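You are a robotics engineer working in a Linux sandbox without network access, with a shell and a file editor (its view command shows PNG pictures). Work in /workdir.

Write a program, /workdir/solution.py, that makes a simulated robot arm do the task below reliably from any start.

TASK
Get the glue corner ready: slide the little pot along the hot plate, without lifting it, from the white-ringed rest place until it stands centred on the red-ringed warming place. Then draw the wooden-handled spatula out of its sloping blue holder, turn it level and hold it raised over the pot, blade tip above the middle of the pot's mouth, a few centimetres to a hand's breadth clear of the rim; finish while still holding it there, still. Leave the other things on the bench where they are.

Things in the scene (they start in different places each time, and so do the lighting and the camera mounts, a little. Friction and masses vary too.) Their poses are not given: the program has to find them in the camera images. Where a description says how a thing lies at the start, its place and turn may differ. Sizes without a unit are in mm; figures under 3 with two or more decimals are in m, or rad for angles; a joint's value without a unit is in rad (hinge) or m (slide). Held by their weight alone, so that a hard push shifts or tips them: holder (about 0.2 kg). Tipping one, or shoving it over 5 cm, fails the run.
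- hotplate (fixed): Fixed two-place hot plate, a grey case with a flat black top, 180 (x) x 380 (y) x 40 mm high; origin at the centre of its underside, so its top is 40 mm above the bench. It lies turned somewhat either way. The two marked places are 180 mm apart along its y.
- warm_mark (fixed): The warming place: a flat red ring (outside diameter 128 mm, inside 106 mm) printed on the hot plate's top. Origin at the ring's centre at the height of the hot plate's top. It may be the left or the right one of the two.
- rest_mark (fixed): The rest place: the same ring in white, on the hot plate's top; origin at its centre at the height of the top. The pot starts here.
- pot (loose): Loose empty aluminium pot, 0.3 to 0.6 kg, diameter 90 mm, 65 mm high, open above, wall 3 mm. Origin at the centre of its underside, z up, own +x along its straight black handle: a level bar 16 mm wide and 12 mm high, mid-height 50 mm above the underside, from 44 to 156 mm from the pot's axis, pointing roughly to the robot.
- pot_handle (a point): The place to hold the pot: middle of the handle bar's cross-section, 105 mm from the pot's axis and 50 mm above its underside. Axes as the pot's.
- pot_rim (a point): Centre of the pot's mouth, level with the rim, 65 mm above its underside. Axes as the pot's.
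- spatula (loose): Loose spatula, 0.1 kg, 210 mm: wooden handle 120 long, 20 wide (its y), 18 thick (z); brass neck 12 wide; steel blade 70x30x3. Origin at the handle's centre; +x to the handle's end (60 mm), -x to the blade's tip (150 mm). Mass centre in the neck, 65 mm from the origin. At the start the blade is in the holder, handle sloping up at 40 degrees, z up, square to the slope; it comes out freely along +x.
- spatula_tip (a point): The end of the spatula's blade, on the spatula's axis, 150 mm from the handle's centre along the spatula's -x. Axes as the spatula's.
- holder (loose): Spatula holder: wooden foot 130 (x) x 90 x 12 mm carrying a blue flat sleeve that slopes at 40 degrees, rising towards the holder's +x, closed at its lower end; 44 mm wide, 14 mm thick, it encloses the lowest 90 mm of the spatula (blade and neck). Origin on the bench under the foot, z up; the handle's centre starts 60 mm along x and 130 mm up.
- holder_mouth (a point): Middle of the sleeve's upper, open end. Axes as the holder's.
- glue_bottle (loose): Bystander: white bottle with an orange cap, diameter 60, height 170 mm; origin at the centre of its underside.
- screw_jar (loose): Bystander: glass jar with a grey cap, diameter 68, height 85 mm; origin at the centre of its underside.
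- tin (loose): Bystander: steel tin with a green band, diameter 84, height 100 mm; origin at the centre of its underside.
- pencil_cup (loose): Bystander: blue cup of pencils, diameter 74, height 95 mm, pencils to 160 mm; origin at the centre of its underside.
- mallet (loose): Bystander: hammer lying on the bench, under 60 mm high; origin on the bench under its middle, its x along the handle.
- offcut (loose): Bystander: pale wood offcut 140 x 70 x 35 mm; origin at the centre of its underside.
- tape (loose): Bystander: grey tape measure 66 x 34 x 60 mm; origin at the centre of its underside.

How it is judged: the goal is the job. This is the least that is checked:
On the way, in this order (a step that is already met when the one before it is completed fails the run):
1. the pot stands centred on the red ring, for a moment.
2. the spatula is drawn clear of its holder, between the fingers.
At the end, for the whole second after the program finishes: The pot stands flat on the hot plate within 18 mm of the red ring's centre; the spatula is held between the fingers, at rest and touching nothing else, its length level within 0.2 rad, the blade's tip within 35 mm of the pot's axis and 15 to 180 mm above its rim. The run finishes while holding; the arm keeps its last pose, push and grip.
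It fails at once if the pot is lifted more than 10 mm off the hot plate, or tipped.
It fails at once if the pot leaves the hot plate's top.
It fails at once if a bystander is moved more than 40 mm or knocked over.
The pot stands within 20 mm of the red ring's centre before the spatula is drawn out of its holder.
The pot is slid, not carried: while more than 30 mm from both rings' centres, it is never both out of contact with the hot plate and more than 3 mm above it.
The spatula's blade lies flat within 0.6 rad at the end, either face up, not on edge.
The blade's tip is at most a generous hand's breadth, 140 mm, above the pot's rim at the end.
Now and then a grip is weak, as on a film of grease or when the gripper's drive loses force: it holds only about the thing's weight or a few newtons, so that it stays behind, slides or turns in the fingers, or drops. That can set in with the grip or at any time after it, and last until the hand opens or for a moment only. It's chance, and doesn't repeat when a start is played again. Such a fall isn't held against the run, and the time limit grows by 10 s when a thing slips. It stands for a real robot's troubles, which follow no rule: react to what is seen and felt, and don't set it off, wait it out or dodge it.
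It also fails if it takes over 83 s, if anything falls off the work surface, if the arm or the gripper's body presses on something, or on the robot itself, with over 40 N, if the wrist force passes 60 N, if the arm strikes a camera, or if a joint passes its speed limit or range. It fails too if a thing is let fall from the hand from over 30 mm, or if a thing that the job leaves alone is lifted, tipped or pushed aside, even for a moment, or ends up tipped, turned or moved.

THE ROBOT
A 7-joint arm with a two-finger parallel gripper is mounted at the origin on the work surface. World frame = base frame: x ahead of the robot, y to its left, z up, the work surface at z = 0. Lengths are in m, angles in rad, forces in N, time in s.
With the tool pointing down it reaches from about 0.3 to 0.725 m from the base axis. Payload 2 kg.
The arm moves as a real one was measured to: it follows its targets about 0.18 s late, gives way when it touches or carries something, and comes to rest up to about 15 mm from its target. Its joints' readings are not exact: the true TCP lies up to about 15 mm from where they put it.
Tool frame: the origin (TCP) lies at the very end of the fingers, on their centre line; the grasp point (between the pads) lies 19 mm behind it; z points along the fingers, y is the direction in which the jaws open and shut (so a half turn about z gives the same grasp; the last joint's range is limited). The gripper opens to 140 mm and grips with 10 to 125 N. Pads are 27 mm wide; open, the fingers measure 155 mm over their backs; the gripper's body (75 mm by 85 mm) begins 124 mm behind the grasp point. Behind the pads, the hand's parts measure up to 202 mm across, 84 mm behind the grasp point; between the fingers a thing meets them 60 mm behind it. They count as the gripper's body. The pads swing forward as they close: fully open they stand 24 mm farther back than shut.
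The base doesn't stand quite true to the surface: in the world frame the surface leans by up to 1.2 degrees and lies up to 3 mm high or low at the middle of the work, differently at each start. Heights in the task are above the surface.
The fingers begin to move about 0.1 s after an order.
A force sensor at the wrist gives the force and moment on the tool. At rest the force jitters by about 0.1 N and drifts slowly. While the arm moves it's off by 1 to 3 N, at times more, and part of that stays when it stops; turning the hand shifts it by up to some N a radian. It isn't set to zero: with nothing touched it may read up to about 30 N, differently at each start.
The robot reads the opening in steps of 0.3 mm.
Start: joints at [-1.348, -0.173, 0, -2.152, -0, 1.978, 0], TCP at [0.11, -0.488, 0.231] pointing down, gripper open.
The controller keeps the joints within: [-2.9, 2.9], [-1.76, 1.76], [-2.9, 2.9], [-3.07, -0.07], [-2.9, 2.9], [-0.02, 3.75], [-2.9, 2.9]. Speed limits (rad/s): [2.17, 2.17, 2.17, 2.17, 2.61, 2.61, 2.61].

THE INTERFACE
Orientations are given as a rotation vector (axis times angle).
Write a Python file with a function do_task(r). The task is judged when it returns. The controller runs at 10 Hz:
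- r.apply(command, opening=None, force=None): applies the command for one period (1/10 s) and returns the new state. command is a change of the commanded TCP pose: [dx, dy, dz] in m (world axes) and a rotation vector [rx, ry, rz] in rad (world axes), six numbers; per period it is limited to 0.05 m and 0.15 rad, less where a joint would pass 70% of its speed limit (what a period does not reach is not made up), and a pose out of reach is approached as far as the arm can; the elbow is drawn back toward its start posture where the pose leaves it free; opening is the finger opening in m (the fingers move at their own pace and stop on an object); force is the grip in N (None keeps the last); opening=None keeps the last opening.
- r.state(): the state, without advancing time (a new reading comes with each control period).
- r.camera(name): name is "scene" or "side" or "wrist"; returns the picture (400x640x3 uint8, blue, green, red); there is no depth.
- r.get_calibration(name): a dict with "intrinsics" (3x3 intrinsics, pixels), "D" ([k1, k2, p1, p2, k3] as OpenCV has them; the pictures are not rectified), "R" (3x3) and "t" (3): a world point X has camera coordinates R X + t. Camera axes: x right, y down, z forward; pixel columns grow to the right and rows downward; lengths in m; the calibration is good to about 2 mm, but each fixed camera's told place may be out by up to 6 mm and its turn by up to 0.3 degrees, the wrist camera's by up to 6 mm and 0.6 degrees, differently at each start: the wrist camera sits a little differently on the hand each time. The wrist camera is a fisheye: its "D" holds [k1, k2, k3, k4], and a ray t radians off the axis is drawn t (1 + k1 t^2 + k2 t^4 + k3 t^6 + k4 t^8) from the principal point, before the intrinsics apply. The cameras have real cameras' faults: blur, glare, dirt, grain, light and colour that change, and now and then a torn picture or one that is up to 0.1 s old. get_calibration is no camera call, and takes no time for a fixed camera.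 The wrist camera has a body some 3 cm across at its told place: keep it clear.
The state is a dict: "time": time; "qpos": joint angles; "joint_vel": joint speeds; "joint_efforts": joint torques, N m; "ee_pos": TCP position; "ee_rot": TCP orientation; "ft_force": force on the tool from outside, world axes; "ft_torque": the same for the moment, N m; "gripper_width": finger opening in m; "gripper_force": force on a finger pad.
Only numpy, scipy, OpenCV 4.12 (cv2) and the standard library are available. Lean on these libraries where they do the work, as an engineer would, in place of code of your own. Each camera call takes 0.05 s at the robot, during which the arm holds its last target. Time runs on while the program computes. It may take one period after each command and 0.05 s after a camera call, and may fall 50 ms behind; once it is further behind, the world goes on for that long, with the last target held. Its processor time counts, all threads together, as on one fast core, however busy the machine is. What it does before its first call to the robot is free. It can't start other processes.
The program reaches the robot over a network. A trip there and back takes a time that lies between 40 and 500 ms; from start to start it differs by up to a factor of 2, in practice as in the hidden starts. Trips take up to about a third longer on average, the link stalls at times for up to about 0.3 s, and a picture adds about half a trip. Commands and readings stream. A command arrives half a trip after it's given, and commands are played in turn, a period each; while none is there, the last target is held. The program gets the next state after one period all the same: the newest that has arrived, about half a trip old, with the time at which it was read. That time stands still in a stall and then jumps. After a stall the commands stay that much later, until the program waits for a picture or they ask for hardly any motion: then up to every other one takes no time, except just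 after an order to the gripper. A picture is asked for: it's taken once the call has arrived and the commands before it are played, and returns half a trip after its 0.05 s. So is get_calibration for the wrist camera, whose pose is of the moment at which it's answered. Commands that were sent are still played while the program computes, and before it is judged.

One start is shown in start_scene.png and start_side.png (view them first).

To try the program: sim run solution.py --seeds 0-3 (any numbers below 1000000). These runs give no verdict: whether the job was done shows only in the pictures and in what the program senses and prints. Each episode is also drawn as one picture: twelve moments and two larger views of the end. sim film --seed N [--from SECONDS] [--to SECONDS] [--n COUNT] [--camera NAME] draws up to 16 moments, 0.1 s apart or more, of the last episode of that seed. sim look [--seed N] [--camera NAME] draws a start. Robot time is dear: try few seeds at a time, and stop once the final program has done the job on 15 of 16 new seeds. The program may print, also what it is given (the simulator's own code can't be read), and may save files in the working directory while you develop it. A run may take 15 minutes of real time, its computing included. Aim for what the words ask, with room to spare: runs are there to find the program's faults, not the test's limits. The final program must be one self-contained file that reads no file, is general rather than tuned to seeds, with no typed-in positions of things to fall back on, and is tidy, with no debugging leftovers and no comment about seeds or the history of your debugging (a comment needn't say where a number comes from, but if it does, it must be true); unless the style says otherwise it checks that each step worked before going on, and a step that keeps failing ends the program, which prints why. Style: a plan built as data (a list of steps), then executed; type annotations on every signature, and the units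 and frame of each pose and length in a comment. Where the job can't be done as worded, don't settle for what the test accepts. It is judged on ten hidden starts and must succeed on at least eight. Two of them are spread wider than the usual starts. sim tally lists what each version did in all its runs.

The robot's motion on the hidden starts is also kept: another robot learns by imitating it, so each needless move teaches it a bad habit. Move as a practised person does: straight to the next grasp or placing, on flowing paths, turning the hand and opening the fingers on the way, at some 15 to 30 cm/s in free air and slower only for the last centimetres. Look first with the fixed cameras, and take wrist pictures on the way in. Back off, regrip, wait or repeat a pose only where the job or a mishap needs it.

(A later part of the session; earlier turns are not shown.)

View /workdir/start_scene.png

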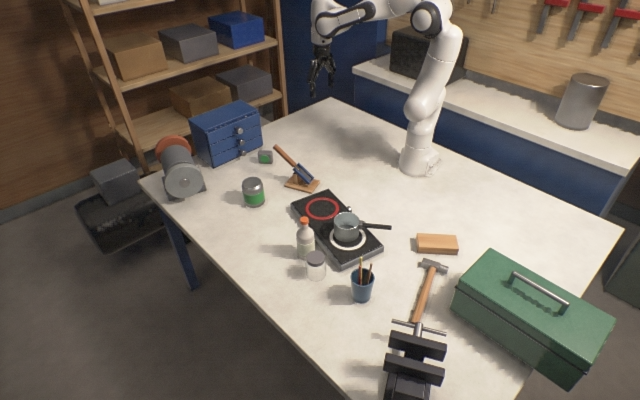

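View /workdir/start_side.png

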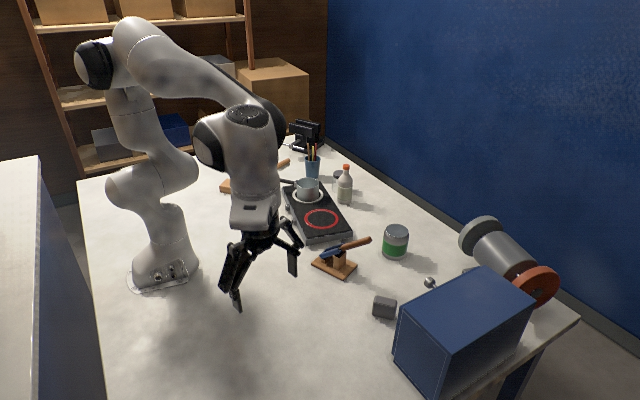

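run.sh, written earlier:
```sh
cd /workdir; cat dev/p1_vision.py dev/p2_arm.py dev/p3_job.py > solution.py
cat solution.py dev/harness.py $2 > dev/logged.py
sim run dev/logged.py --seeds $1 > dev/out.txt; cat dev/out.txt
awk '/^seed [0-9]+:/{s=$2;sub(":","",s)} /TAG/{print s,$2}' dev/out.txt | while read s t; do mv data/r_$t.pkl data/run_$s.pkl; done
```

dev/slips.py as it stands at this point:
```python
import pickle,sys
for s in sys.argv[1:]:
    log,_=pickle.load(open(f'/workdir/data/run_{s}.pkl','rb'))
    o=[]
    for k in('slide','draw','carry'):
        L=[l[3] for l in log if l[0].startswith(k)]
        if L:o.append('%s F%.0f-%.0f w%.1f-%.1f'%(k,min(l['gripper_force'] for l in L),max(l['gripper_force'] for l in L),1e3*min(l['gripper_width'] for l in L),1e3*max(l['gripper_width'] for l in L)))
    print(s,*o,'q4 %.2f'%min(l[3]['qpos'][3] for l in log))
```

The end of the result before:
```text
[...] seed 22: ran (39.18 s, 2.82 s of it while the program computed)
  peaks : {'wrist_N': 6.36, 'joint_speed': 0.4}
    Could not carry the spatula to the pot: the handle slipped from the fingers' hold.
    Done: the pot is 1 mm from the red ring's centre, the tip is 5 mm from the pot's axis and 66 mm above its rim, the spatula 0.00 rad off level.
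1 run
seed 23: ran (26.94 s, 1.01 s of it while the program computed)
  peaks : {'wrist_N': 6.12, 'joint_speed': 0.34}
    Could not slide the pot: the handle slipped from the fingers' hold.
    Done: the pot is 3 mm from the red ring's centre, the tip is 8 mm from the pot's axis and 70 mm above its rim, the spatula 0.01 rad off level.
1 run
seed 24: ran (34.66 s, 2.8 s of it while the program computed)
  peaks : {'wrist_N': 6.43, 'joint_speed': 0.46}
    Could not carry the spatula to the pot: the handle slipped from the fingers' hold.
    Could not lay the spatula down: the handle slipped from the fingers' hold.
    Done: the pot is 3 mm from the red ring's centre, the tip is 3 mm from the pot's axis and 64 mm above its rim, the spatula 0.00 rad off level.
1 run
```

```bash
cd /workdir; sed "s/R.n>=4/R.n>=2/; s/\['k'\]>5/['k']>5/; s/0.026/0.022/" dev/mis_stay.py > dev/mis_part.py; bash dev/run.sh 25 dev/mis_part.py; sed -i 's/R.n>24/R.n>18/' dev/mis_moment.py;  bash dev/run.sh 13 dev/mis_moment.py; python3 - <<'E'
import pickle,itertools
for s in (25,13):
    log,_=pickle.load(open(f'/workdir/data/run_{s}.pkl','rb'))
    print([(k,len(list(g))) for k,g in itertools.groupby(l[0] for l in log)])
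E
sed -n '/- the arm$/,$p' solution.py
```

```text
seed 25: ran (27.47 s, 0.94 s of it while the program computed)
  peaks : {'wrist_N': 10.75, 'joint_speed': 0.33}
    Could not draw the spatula: the handle slipped from the fingers' hold.
    Done: the pot is 9 mm from the red ring's centre, the tip is 7 mm from the pot's axis and 58 mm above its rim, the spatula 0.05 rad off level.
1 run
seed 13: ran (35.94 s, 1.18 s of it while the program computed)
  peaks : {'wrist_N': 13.99, 'joint_speed': 0.37}
    Could not sight the blade over the pot: the spatula slipped in the fingers.
    Done: the pot is 4 mm from the red ring's centre, the tip is 6 mm from the pot's axis and 69 mm above its rim, the spatula 0.01 rad off level.
1 run
[('reach_pot', 38), ('grip_pot', 19), ('slide_pot', 23), ('reach_holder', 31), ('grip_spatula', 19), ('draw_spatula', 4), ('', 3), ('push_back', 5), ('reach_holder', 18), ('grip_spatula', 20), ('draw_spatula', 12), ('carry_spatula', 28), ('lower_spatula', 11)]
[('reach_pot', 39), ('grip_pot', 18), ('slide_pot', 14), ('reach_holder', 40), ('grip_spatula', 21), ('draw_spatula', 12), ('carry_spatula', 36), ('', 3), ('lay_down', 46), ('reach_loose', 16), ('pick_up', 31), ('carry_spatula', 23), ('lower_spatula', 10)]
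# ---------------------------------------------------------------- the arm

PERIOD = 0.1         # s
FREE_SPEED = 0.28    # m/s in free air
NEAR_SPEED = 0.13    # m/s close to things
ACCELERATION = 0.55  # m/s^2
TURN_RADIUS = 0.28   # m of travel that count as much as 1 rad of turn
POSE_SCALE = np.repeat([1.0, TURN_RADIUS], 3)
STEERING = np.repeat([0.2, 0.12], 3)  # share of the tracking error (shift, turn) taken out each period
MOST_LAG = 11        # periods by which the arm may trail its aim, stalls of the link included
POINTING_DOWN = Rotation.from_rotvec((np.pi, 0, 0))


def to_coordinates(tcp: Pose) -> Array:
    """Place (m) and yaw, pitch, roll (rad) of a TCP pose (world), the yaw within the last joint's range."""
    _, pitch, roll = (Rotation.from_matrix(tcp[:3, :3]) * POINTING_DOWN).as_euler("ZYX")
    return np.r_[tcp[:3, 3], bearing(tcp) + off_radial(tcp), pitch, roll]


def from_coordinates(coordinates: Vector) -> Pose:
    """The TCP pose (world) for a place (m) and yaw, pitch, roll (rad)."""
    return pose(coordinates[:3], (Rotation.from_euler("ZYX", coordinates[3:]) * POINTING_DOWN).as_rotvec())


def between(start: Pose, goal: Pose, share: float) -> Pose:
    """The TCP pose (world) that lies `share` of the way from `start` to `goal`."""
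    return from_coordinates((1 - share) * to_coordinates(start) + share * to_coordinates(goal))


def path(corners: Sequence[Pose], speed: float) -> list[Pose]:
    """TCP poses (world), one a period, from rest to rest at up to `speed` m/s, rounding the inner corners."""
    controls = np.array([to_coordinates(corner) for corner in corners])
    degree = min(2, len(corners) - 1)
    knots = np.r_[[0.0] * degree, np.linspace(0, 1, len(corners) - degree + 1), [1.0] * degree]
    curve = BSpline(knots, controls, degree)(np.linspace(0, 1, 200))
    travel = np.r_[0, np.cumsum(np.linalg.norm(np.diff(curve, axis=0) * POSE_SCALE, axis=1))]
    speed = min(speed, np.sqrt(ACCELERATION * travel[-1]) + 1e-6)
    ramp = speed / ACCELERATION
    count = max(2, int(np.ceil((travel[-1] / speed + ramp) / PERIOD)))
    times = (np.arange(count) + 0.5) * PERIOD
    progress = np.cumsum(1 - np.cos(np.pi * np.minimum(np.minimum(times, times[::-1]) / ramp, 1)))
    samples = np.transpose([np.interp(progress / progress[-1] * travel[-1], travel, axis) for axis in curve.T])
    return [from_coordinates(sample) for sample in samples]


class Arm:
    """Streams paths to the robot, steering out the arm's give, and takes pictures."""

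    def __init__(self, robot: Any) -> None:
        self.robot = robot
        self.state: dict[str, Any] = robot.state()
        self.fresh = True  # whether the state is newer than the one before it
        self.lenses = {name: robot.get_calibration(name) for name in ("scene", "side", "wrist")}
        self.mount = np.linalg.inv(self.tcp) @ self.told_pose("wrist")  # wrist camera, tool frame
        self.aims = deque([self.tcp] * MOST_LAG, MOST_LAG)  # the latest intended TCP poses, world
        self.lead = np.zeros(6)            # m and rad, world axes: from the aim to the arm's own target
        self.opening: float | None = None  # m
        self.squeeze: float | None = None  # N

    @property
    def tcp(self) -> Pose:
        """The TCP's pose (world) by the joints' readings."""
        return pose(self.state["ee_pos"], self.state["ee_rot"])

    @property
    def aim(self) -> Pose:
        """Where the TCP is meant to be (world)."""
        return self.aims[-1]

    @property
    def force(self) -> Array:
        """The wrist's force reading (N, world axes), its unknown offset included."""
        return np.array(self.state["ft_force"], float)

    @property
    def width(self) -> float:
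        """The finger opening (m)."""
        return float(self.state["gripper_width"])

    def told_pose(self, name: str) -> Pose:
        """A camera's pose (world) by its calibration."""
        lens = self.lenses[name]
        return np.linalg.inv(np.r_[np.c_[lens["R"], lens["t"]], [[0, 0, 0, 1]]])

    def look(self, name: str) -> View:
        picture = self.robot.camera(name)
        self.state = self.robot.state()
        camera = self.tcp @ self.mount if name == "wrist" else self.told_pose(name)
        return View(picture, self.lenses[name], camera, name == "wrist")

    def tracking_error(self) -> Array:
        """Shift (m) and turn (rad), world axes, from the TCP to the nearest place on the path it trails."""
        errors = np.array([difference(aim, self.tcp) for aim in self.aims])
        errors = np.linspace(errors[:-1], errors[1:], 20).reshape(-1, 6)
        return errors[np.argmin(np.linalg.norm(errors * POSE_SCALE, axis=1))]

    def step(self, goal: Pose, steering: float | Array = STEERING, push: Vector = (0, 0, 0)) -> None:
        """Spend one period moving the aim to `goal` (world), and the arm's target `push` (m, world) beyond."""
        limit = 0.012 / POSE_SCALE
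        correction = self.fresh * steering * np.clip(self.tracking_error(), -limit, limit) + np.r_[push, 0, 0, 0]
        self.lead += correction
        read_at = self.state["time"]
        self.state = self.robot.apply(difference(goal, self.aim) + correction, self.opening, self.squeeze)
        self.fresh = self.state["time"] > read_at
        self.aims.append(goal)

    def move(self, corners: Sequence[Pose], speed: float, watch: Callable[[], None] = lambda: None) -> None:
        """Move past the corners to the last of them (world) at `speed` m/s, calling `watch` each period."""
        for goal in path([self.aim, *corners], speed):
            self.step(goal, STEERING * min(1.0, NEAR_SPEED / speed))
            watch()

    def settle(self, tolerance: float, stillness: float, steering: float | Array = STEERING) -> None:
        """Let the TCP get within `tolerance` m of its aim, on the steered axes, and under `stillness` m/s."""
        for count in range(15):
            before, read_at = self.tcp, self.state["time"]
            self.step(self.aim, steering)
            moved = np.linalg.norm(difference(self.tcp, before)[:3])
            error = np.linalg.norm((difference(self.aim, self.tcp) * np.sign(steering))[:3])
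            if count >= 1 and moved < stillness * (self.state["time"] - read_at):
                self.aims.extend([self.aim] * MOST_LAG)
                if error < tolerance:
                    return
                if error > 0.03 and count > 6:  # blocked: further steering would only press harder
                    break
        require(error < tolerance + 0.01, f"the arm stays {1000 * error:.0f} mm from its goal")

    def accept_pose(self) -> None:
        """Take the place where the arm rests as its aim."""
        self.lead += difference(self.aim, self.tcp)
        self.aims.extend([self.tcp] * MOST_LAG)

    def halt(self) -> None:
        """Come to rest after a broken-off move, and stop pressing on whatever may be in the way."""
        for _ in range(3):
            self.step(self.aim, 0.0)
        if np.linalg.norm(self.lead[:3] + self.aim[:3, 3] - self.tcp[:3, 3]) > 0.025:
            self.accept_pose()
            self.step(self.aim, 0.0, -0.7 * self.lead[:3])

    def grip(self, squeeze: float) -> None:
        """Close the fingers with `squeeze` N and wait until they stop."""
        self.opening, self.squeeze = 0.0, squeeze
        for _ in range(25):
            before = self.width
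            self.step(self.aim, STEERING if self.width > 0.05 else 0.0)
            if self.fresh and self.width < 0.04 and abs(self.width - before) < 0.0007:
                break
        self.accept_pose()

    def release(self, opening: float) -> None:
        """Open the fingers to `opening` m and wait until they are clear of what they held."""
        self.opening = opening
        for _ in range(15):
            if self.width > 0.55 * opening:
                break
            self.step(self.aim, 0.0)
        self.accept_pose()


# ---------------------------------------------------------------- the steps

APPROACH_OPENING, NARROW_OPENING = 0.075, 0.046  # m
HOVER = 0.085             # m back along tool z from a grasp, where the wrist picture is taken
POT_SQUEEZE, SPATULA_SQUEEZE, LIGHT_SQUEEZE = 40.0, 60.0, 10.0  # N
POT_PRESS = 2.0           # N with which the sliding pot is kept on the plate
POT_DRAG = 0.005          # m by which the arm gives way to the sliding pot
POT_TOLERANCE = 0.012     # m between the pot's axis and the red ring's centre
GRIP_X = -0.032           # m, spatula frame: on the handle, toward the mass centre
SLEEVE_LENGTH, DRAW_LENGTH = 0.090, 0.115  # m along the spatula's x
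TIP_CLEARANCE = 0.065     # m from the pot's rim up to the blade's tip
SIDEWAYS = 1.7            # rad off radial: a level spatula's handle so headed keeps to the near bench
UP = np.array([0.0, 0.0, 1.0])
POT_GRASP = pose(POT_HANDLE, (0, np.pi, 0)) @ pose((0, 0, PAD_DEPTH))  # TCP, pot frame


def spatula_grasp(skew: float) -> Pose:
    """The TCP (spatula frame) that holds the handle with the hand leaning `skew` rad toward its end."""
    return pose((GRIP_X, 0, 0), (0, skew, 0)) @ pose((0, 0, -PAD_DEPTH), (np.pi, 0, 0))


HOLDER_GRASP = spatula_grasp(SLOPE / 2)  # the hand leans no more at the holder than over the pot


def backed_off(tcp: Pose, distance: float) -> Pose:
    """A TCP pose (world) drawn back by `distance` m along its fingers."""
    return tcp @ pose((0, 0, -distance))


def raised_to(frame: Pose, height: float) -> Pose:
    """A pose (world) raised to `height` m if it lies lower."""
    return shifted(frame, max(0.0, height - frame[2, 3]) * UP)


class Job:
    """The steps of the job and what they know of the bench."""

    scene: View        # the fixed cameras' pictures of the start
    side: View
    seen_plate: Pose   # world, by the scene camera
    seen_pot: Pose     # world, by the scene camera
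    # World poses to move by: once the wrist camera has seen a thing, they share the joint readings' error.
    plate: Pose
    pot: Pose
    holder: Pose
    spatula: Pose
    gripped: Pose      # the held thing just after gripping, tool frame
    held: Pose         # the held thing as last seen, tool frame
    held_seen: bool    # whether the last look at the hand made the spatula out
    held_width: float  # m, the finger opening just after gripping
    free_force: Array  # N, world axes: the wrist's reading just before gripping

    def __init__(self, robot: Any) -> None:
        self.arm = Arm(robot)

    def survey(self) -> None:
        """Find the things with the fixed cameras, and the wrist camera's true place from the pads it sees."""
        arm = self.arm
        self.scene, self.side, wrist = (arm.look(name) for name in ("scene", "side", "wrist"))
        self.plate = self.seen_plate = find_plate(self.scene)
        self.pot = self.seen_pot = find_pot(self.scene, self.plate)
        self.holder = find_holder([self.scene, self.side])
        start = wrist.search(OPEN_PADS, [arm.tcp], grid(0.01, 0.01, 0.002), 3.0)
        pads = wrist.fit(OPEN_PADS, start, (0.006, 0.006, 0.006, 0, 0, 0), 10)
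        if pads.support.min() > 0.2:
            arm.mount = np.linalg.inv(pads.frame) @ wrist.camera

    # ---- gripping

    def force_guard(self) -> Callable[[], None]:
        """A check that fails once the wrist force is 10 N from what it is now."""
        offset = self.arm.force
        return lambda: require(np.linalg.norm(self.arm.force - offset) < 10.0, "the hand met something")

    def descend(self, grasp: Pose) -> None:
        """Bring the open fingers down around a handle, to `grasp` (world)."""
        self.arm.move([backed_off(grasp, 0.04), grasp], NEAR_SPEED, self.force_guard())
        self.arm.settle(0.006, 0.06)

    def close_on(self, thing: Pose, squeeze: float, thickness: float) -> None:
        """Grip a handle `thickness` m wide with `squeeze` N; the jaws centre and square `thing` (world)."""
        arm = self.arm
        self.free_force = arm.force
        arm.grip(squeeze)
        held = np.linalg.inv(arm.tcp) @ thing
        held = pose(rotvec=np.cross(held[:3, 1], (0, np.sign(held[1, 1]), 0))) @ held
        self.held = self.gripped = shifted(held, (0, -held[1, 3], 0))
        self.held_width, self.held_seen = arm.width, True
        require(abs(arm.width - thickness) < 0.005, f"the fingers closed to {1000 * arm.width:.0f} mm, off the handle")

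    def holding(self) -> bool:
        return abs(self.arm.width - self.held_width) < 0.004

    def check_grip(self) -> None:
        require(self.holding(), "the handle slipped from the fingers' hold")

    # ---- the pot

    def reach_pot(self) -> None:
        """Swing round the base to just above the pot's handle."""
        arm = self.arm
        hover = backed_off(self.pot @ POT_GRASP, HOVER)
        above = raised_to(hover, arm.aim[2, 3])
        middle = between(arm.aim, above, 0.5)
        middle[:2, 3] *= max(1.0, 0.38 / np.linalg.norm(middle[:2, 3]))
        arm.opening = APPROACH_OPENING
        arm.move([middle, above, hover], FREE_SPEED)
        arm.settle(0.02, 0.03)

    def sight_pot(self) -> None:
        """Place pot and rings relative to the hand: first as one group, then each by itself."""
        wrist = self.arm.look("wrist")
        plate_on_pot = np.linalg.inv(self.seen_pot) @ self.seen_plate
        group = POT_FROM_ABOVE + [part._replace(base=place(plate_on_pot, part.base)) for part in RINGS]
        start = wrist.search(group, turns(self.pot, 0.06, 0.03), grid(0.042, 0.042, 0.003), 3.0)
        rough = wrist.fit(group, start, UNDER_HAND, 8).frame
        plate = upright(wrist.fit(RINGS, rough @ plate_on_pot, (0.006, 0.006, 0.006, 0, 0, 0.03), 6).frame)
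        pot = fit_pot_from_above(wrist, plate @ np.linalg.inv(plate_on_pot))
        require(pot.support.mean() > 0.25, "the wrist camera does not see the pot")
< truncated lines 292-360 >
...HOLDER

    def grip_spatula(self) -> None:
        self.descend(self.spatula @ HOLDER_GRASP)
        self.close_on(self.spatula, SPATULA_SQUEEZE, 0.020)

    def draw_spatula(self) -> None:
        self.arm.move([shifted(self.arm.aim, DRAW_LENGTH * self.spatula[:3, 0])], NEAR_SPEED, self.check_grip)

    def sight_held(self) -> View:
        """See how the spatula sits between the pads, in whose plane it can slide and turn."""
        wrist, tcp = self.arm.look("wrist"), self.arm.tcp
        freedom = (0.005, 0.002, 0.003, 0.0, 0.1, 0.02)  # m and rad, tool axes
        hand = copy(wrist)
        hand.camera = self.arm.mount  # for this view, the tool frame stands in for the world
        fit = hand.fit(SPATULA, self.held, freedom, 6)
        if fit.support.mean() < 0.55:
            moved = hand.fit(SPATULA, self.search_held(hand), freedom, 6)
            if moved.support.mean() > fit.support.mean() + 0.1:
                fit = moved
        self.held_seen = fit.support[1:].max() > 0.3 and fit.support.mean() > 0.25
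        require(self.held_seen, "the wrist camera does not see the spatula in the hand")
        self.held, self.spatula = fit.frame, tcp @ fit.frame
        return wrist

    def search_held(self, hand: View) -> Pose:
        """The best match (tool frame) among the turned and slid poses that leave the handle between the pads."""
        candidates = []
        for angle in span(1.1, 0.1):
            frame = self.gripped @ pose((GRIP_X, 0, 0), (0, angle, 0)) @ pose((-GRIP_X - 0.035, 0, 0))
            shifts = grid(0.06, 0.012, 0.002, frame @ pose(rotvec=(np.pi / 2, 0, 0)))
            scores = hand.scores(SPATULA, [frame], shifts, 2.0)
            candidates.append((scores.max(), best_pose(scores, [frame], shifts)))
        return max(candidates, key=lambda candidate: candidate[0])[1]

    def slipped(self) -> bool:
        """Whether the grip on the spatula has gone slack, or it has slid or turned too far to be trusted."""
        grip_point = pose((GRIP_X, 0, 0))
        change = difference(self.held @ grip_point, self.gripped @ grip_point)
        slack = self.arm.state["gripper_force"] < 0.2 * SPATULA_SQUEEZE
        return slack or not self.held_seen or np.linalg.norm(change[:3]) > 0.02 or np.linalg.norm(change[3:]) > 0.3

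    def drawn(self) -> float:
        """How far (m, along the sleeve) the held spatula has come out; infinite once it is off that line."""
        on_seat = np.linalg.inv(self.holder @ SPATULA_IN_HOLDER) @ self.arm.aim @ self.held
        in_line = self.held_seen and np.linalg.norm(on_seat[1:3, 3]) < 0.03 and on_seat[0, 0] > np.cos(0.3)
        return float(on_seat[0, 3]) if in_line else np.inf

    def check_drawn(self) -> None:
        self.sight_held()
        self.check_grip()
        require(not self.slipped() and self.drawn() > SLEEVE_LENGTH + 0.004, "the spatula slipped in the fingers")

    def presenting_pose(self) -> Pose:
        """The TCP (world) that holds the spatula level, its tip over the pot and its handle to one side."""
        turned = off_radial(self.spatula)
        side = np.sign(turned if abs(turned) > 1.3 else bearing(self.holder) - bearing(self.pot))
        tip = pose(self.pot[:3, 3] + (POT_HEIGHT + TIP_CLEARANCE) * UP, (bearing(self.pot) + side * SIDEWAYS) * UP)
        return tip @ np.linalg.inv(self.held @ pose(SPATULA_TIP))

    def carry_spatula(self) -> None:
        """Carry the spatula to just above its place, levelling it and keeping inside the bench's far things."""
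        arm, hover = self.arm, shifted(self.presenting_pose(), 0.035 * UP)
        lifted = between(arm.aim, hover, 0.25)
        lifted[:3, 3] = *arm.aim[:2, 3], hover[2, 3] + 0.04
        middle = raised_to(between(arm.aim, hover, 0.55), hover[2, 3] + 0.03)
        middle[:2, 3] *= min(1.0, 0.54 / np.linalg.norm(middle[:2, 3]))
        arm.move([lifted, middle, hover], FREE_SPEED, self.check_grip)
        arm.settle(0.02, 0.04)

    def sight_tip(self) -> None:
        """See the spatula in the hand and the pot below it."""
        wrist = self.sight_held()
        self.check_grip()
        require(not self.slipped(), "the spatula slipped in the fingers")
        red = wrist.search(RED_RING, [self.plate], grid(0.036, 0.036, 0.003), 3.0)
        red = wrist.fit(RED_RING, red, (0.02, 0.02, 0.01, 0, 0, 0), 8)
        if red.support.mean() > 0.2:
            self.pot, self.plate = shifted(self.pot, red.frame[:3, 3] - self.plate[:3, 3]), red.frame
        pot = fit_pot_from_above(wrist, self.pot)
        if pot.support.mean() > 0.3:
            self.pot = pot.frame

    def lower_spatula(self) -> None:
        self.arm.move([self.presenting_pose()], NEAR_SPEED, self.check_grip)
        self.arm.settle(0.008, 0.012)

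    def check_result(self) -> None:
        """See that the spatula is level and its tip over the middle of the pot."""
        self.sight_tip()
        tip = place(self.spatula, SPATULA_TIP) - self.pot[:3, 3] - POT_HEIGHT * UP
        miss, tilt = np.linalg.norm(tip[:2]), abs(np.arcsin(self.spatula[2, 0]))
        found = (f"the tip is {1000 * miss:.0f} mm from the pot's axis and {1000 * tip[2]:.0f} mm above its rim, "
                 f"the spatula {tilt:.2f} rad off level")
        require(miss < 0.018 and abs(tip[2] - TIP_CLEARANCE) < 0.025 and tilt < 0.1, found)
        print(f"Done: the pot is {1000 * self.pot_miss():.0f} mm from the red ring's centre, {found}.")

    # ---- mishaps with the spatula

    def push_back(self) -> None:
        """Slide a part-drawn spatula home, so that it can be let go without a fall."""
        way = max(0.0, self.drawn() - 0.005)
        self.arm.move([shifted(self.arm.aim, -way * (self.holder @ SPATULA_IN_HOLDER)[:3, 0])], NEAR_SPEED)

    def lay_down(self) -> None:
        """Lay a slipped spatula on a bare part of the bench, tip first, and let go of it."""
        arm = self.arm
        occupied = np.vstack([place(thing, grid(half_x, half_y, 0.015).reshape(-1, 3) + (middle, 0, 0))
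                              for thing, middle, half_x, half_y in ((self.plate, RING_SPACING / 2, 0.19, 0.1),
                                                                    (self.pot, 0.1, 0.07, 0.02),
                                                                    (self.holder, -0.015, 0.08, 0.06))])
        across = bearing(arm.aim) + (SIDEWAYS if off_radial(self.spatula) > 1.3 else -SIDEWAYS)
        spot = shifted(find_clear_place(self.scene, occupied, pose(arm.aim[:3, 3], across * UP)), self.holder[2, 3] * UP)
        rest = shifted(spot @ spatula_grasp(0.5), 0.032 * UP)
        if self.gripped[0, 0] < 0:
            rest = rest @ pose(rotvec=np.pi * UP)
        entry = shifted(rest, 0.11 * UP - 0.04 * spot[:3, 0])
        height = 0.28  # m: a hanging spatula clears pot and holder
        arm.move([shifted(arm.aim, 0.04 * UP), raised_to(arm.aim, height), raised_to(entry, height), entry],
                 FREE_SPEED, self.check_grip)
        arm.squeeze = LIGHT_SQUEEZE  # lets it pivot between the pads as the hand sinks
        arm.move([rest], NEAR_SPEED)
        arm.settle(0.02, 0.03)
        arm.release(NARROW_OPENING)
        self.spatula = spot @ pose((0, 0, 0.014), (0, -0.08, 0))

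    def spatula_in_holder(self) -> bool:
        """Whether any camera sees the spatula's handle standing out of the holder."""
        for name in ("side", "scene", "wrist"):
            view = self.arm.look(name)
            start = view.search(LOADED_HOLDER, turns(self.holder, 0.2, 0.05), grid(0.04, 0.04, 0.004), 2.0)
            support = view.fit(LOADED_HOLDER, start, ON_BENCH, 4).support
            if support[-1] > 0.45 and support.mean() > 0.45:
                return True
        return False

    def seek_spatula(self) -> None:
        """Spot the fallen spatula with the fixed cameras, then look down on it to see how it lies."""
        arm = self.arm
        arm.release(NARROW_OPENING)
        arm.move([raised_to(arm.aim, 0.24)], FREE_SPEED)
        x, y, _ = find_new_handle([arm.look("scene").changes_since(self.scene),
                                   arm.look("side").changes_since(self.side)])
        within_reach = min(1.0, 0.66 / np.hypot(x, y))
        arm.opening = 0.14  # m: takes the fingers out of the picture
        arm.move([from_coordinates((within_reach * x, within_reach * y, 0.25, heading(arm.aim), 0, 0))], FREE_SPEED)
        arm.settle(0.02, 0.03)
        views = [arm.look(name) for name in ("scene", "side", "wrist")]
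        for view in views[:2]:
            view.camera = shifted(view.camera, self.plate[:3, 3] - self.seen_plate[:3, 3])
        self.spatula = find_fallen_spatula(views, (x, y, self.holder[2, 3]))
        self.fit_loose(views[2], 0.015)

    def fit_loose(self, wrist: View, leeway: float) -> None:
        """Place the loose spatula in a wrist picture, within `leeway` m of where it is thought to be."""
        start = wrist.search(SPATULA, turns(self.spatula, 0.4, 0.04), grid(leeway, leeway, 0.003), 3.0)
        fit = wrist.fit(SPATULA, start, (0.02, 0.02, 0.008, 0.05, 0.05, 0.1), 8)
        require(fit.support[:2].min() > 0.25, "the wrist camera does not see the loose spatula")
        self.spatula = fit.frame

    def loose_grasp(self) -> Pose:
        """The TCP (world) that takes the loose spatula from above, its fingertips just clear of the bench."""
        grasp = self.spatula @ spatula_grasp(np.clip(np.arcsin(self.spatula[2, 0]), -0.1, 0.5))
        return grasp if abs(off_radial(grasp)) < 2.6 else grasp @ pose(rotvec=np.pi * UP)

    def reach_loose(self) -> None:
        arm, hover = self.arm, backed_off(self.loose_grasp(), HOVER)
        arm.opening = NARROW_OPENING
        far = np.linalg.norm(hover[:2, 3] - arm.aim[:2, 3]) > 0.06 or arm.aim[2, 3] > 0.2
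        corners = [raised_to(arm.aim, 0.22), raised_to(hover, 0.22)] if far else [backed_off(arm.aim, 0.04)]
        arm.move([*corners, hover], FREE_SPEED, self.force_guard())
        arm.settle(0.02, 0.03)

    def sight_loose(self) -> None:
        self.fit_loose(self.arm.look("wrist"), 0.06)

    def pick_up(self) -> None:
        """Take the loose spatula and lift it clear of its neighbours."""
        arm = self.arm
        self.descend(backed_off(self.loose_grasp(), 0.011))
        self.close_on(self.spatula, SPATULA_SQUEEZE, 0.020)
        arm.move([raised_to(shifted(arm.aim, 0.1 * UP), 0.2)], FREE_SPEED, self.check_grip)

    def check_picked(self) -> None:
        """See that the spatula sits about as planned, and take how it sits as the grip to watch."""
        self.sight_held()
        self.check_grip()
        require(np.linalg.norm(difference(self.held, self.gripped)[3:]) < 0.5, "the spatula turned in the fingers")
        self.gripped = self.held


# ---------------------------------------------------------------- the plan

class Step(NamedTuple):
    name: str
    action: Callable[[Job], None]        # raises StepFailed if it did not work
    remedy: Callable[[Job], list[Step]]  # gives the steps that then replace the rest of the plan
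    looks: int = 1                       # a step that only looks may try a further picture first


def start_over(job: Job) -> list[Step]:
    return PLAN


def retake_pot(job: Job) -> list[Step]:
    return [Step("return to the pot", Job.return_to_pot, retake_pot), *SLIDE, *DRAW, *PRESENT]


def correct_pot(job: Job) -> list[Step]:
    """Nudge a pot that is nearly right; one that is farther out has slipped and needs a new grip."""
    if not job.holding() or job.pot_miss() > 2 * POT_TOLERANCE:
        return retake_pot(job)
    return [Step("nudge the pot", Job.slide_pot, retake_pot),
            Step("check the nudged pot", Job.check_pot, retake_pot, looks=2), *DRAW, *PRESENT]


def retake_spatula(job: Job) -> list[Step]:
    """With the spatula not in hand, fetch it from its holder or from where it fell."""
    if job.spatula_in_holder():
        return [*DRAW, *PRESENT]
    return [Step("seek the spatula", Job.seek_spatula, retake_spatula), *PICK_UP, *PRESENT]


def retry_holder(job: Job) -> list[Step]:
    return [*DRAW, *PRESENT]


def mend_grip(job: Job) -> list[Step]:
    """Do the least that puts a held spatula right."""
    job.held_width = job.arm.width
    if job.held_width < 0.015:
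        return retake_spatula(job)
    if job.drawn() < SLEEVE_LENGTH:
        return [Step("push the spatula back", Job.push_back, retake_spatula), *DRAW, *PRESENT]
    if job.slipped():
        return [Step("lay the spatula down", Job.lay_down, mend_grip), *PICK_UP, *PRESENT]
    is_over_pot = np.linalg.norm(job.presenting_pose()[:2, 3] - job.arm.aim[:2, 3]) < 0.06
    return PRESENT[2:] if is_over_pot else PRESENT


SLIDE = [Step("sight the pot", Job.sight_pot, retake_pot, looks=2),
         Step("grip the pot", Job.grip_pot, retake_pot),
         Step("slide the pot", Job.slide_pot, retake_pot),
         Step("check the pot", Job.check_pot, correct_pot, looks=2)]
DRAW = [Step("reach the holder", Job.reach_holder, retry_holder),
        Step("sight the holder", Job.sight_holder, retake_spatula, looks=2),
        Step("grip the spatula", Job.grip_spatula, retry_holder),
        Step("draw the spatula", Job.draw_spatula, mend_grip),
        Step("check the spatula is out", Job.check_drawn, mend_grip, looks=2)]
PICK_UP = [Step("reach the loose spatula", Job.reach_loose, retake_spatula),
           Step("sight the loose spatula", Job.sight_loose, retake_spatula, looks=2),
           Step("pick the spatula up", Job.pick_up, retake_spatula),
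           Step("check the spatula is up", Job.check_picked, mend_grip, looks=2)]
PRESENT = [Step("carry the spatula to the pot", Job.carry_spatula, mend_grip),
           Step("sight the blade over the pot", Job.sight_tip, mend_grip, looks=2),
           Step("lower the blade into place", Job.lower_spatula, mend_grip),
           Step("check the result", Job.check_result, mend_grip, looks=2)]
PLAN = [Step("survey the bench", Job.survey, start_over),
        Step("reach the pot", Job.reach_pot, retake_pot),
        *SLIDE, *DRAW, *PRESENT]
MOST_FAILURES = 4  # of any one step


def attempt(step: Step, job: Job) -> str | None:
    """Run a step; return why it failed, or None if it worked."""
    reason = None
    for _ in range(step.looks):
        try:
            step.action(job)
            return None
        except StepFailed as failure:
            reason = str(failure)
    return reason


def do_task(r: Any) -> None:
    cv2.setNumThreads(1)
    job, steps, failures = Job(r), deque(PLAN), Counter()
    while steps:
        step = steps.popleft()
        reason = attempt(step, job)
        if reason is None:
            continue
        failures[step.name] += 1
        print(f"Could not {step.name}: {reason}.")
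        if failures[step.name] == MOST_FAILURES:
            print(f"Giving up: that step has failed {MOST_FAILURES} times.")
            return
        job.arm.halt()
        steps = deque(step.remedy(job))
```

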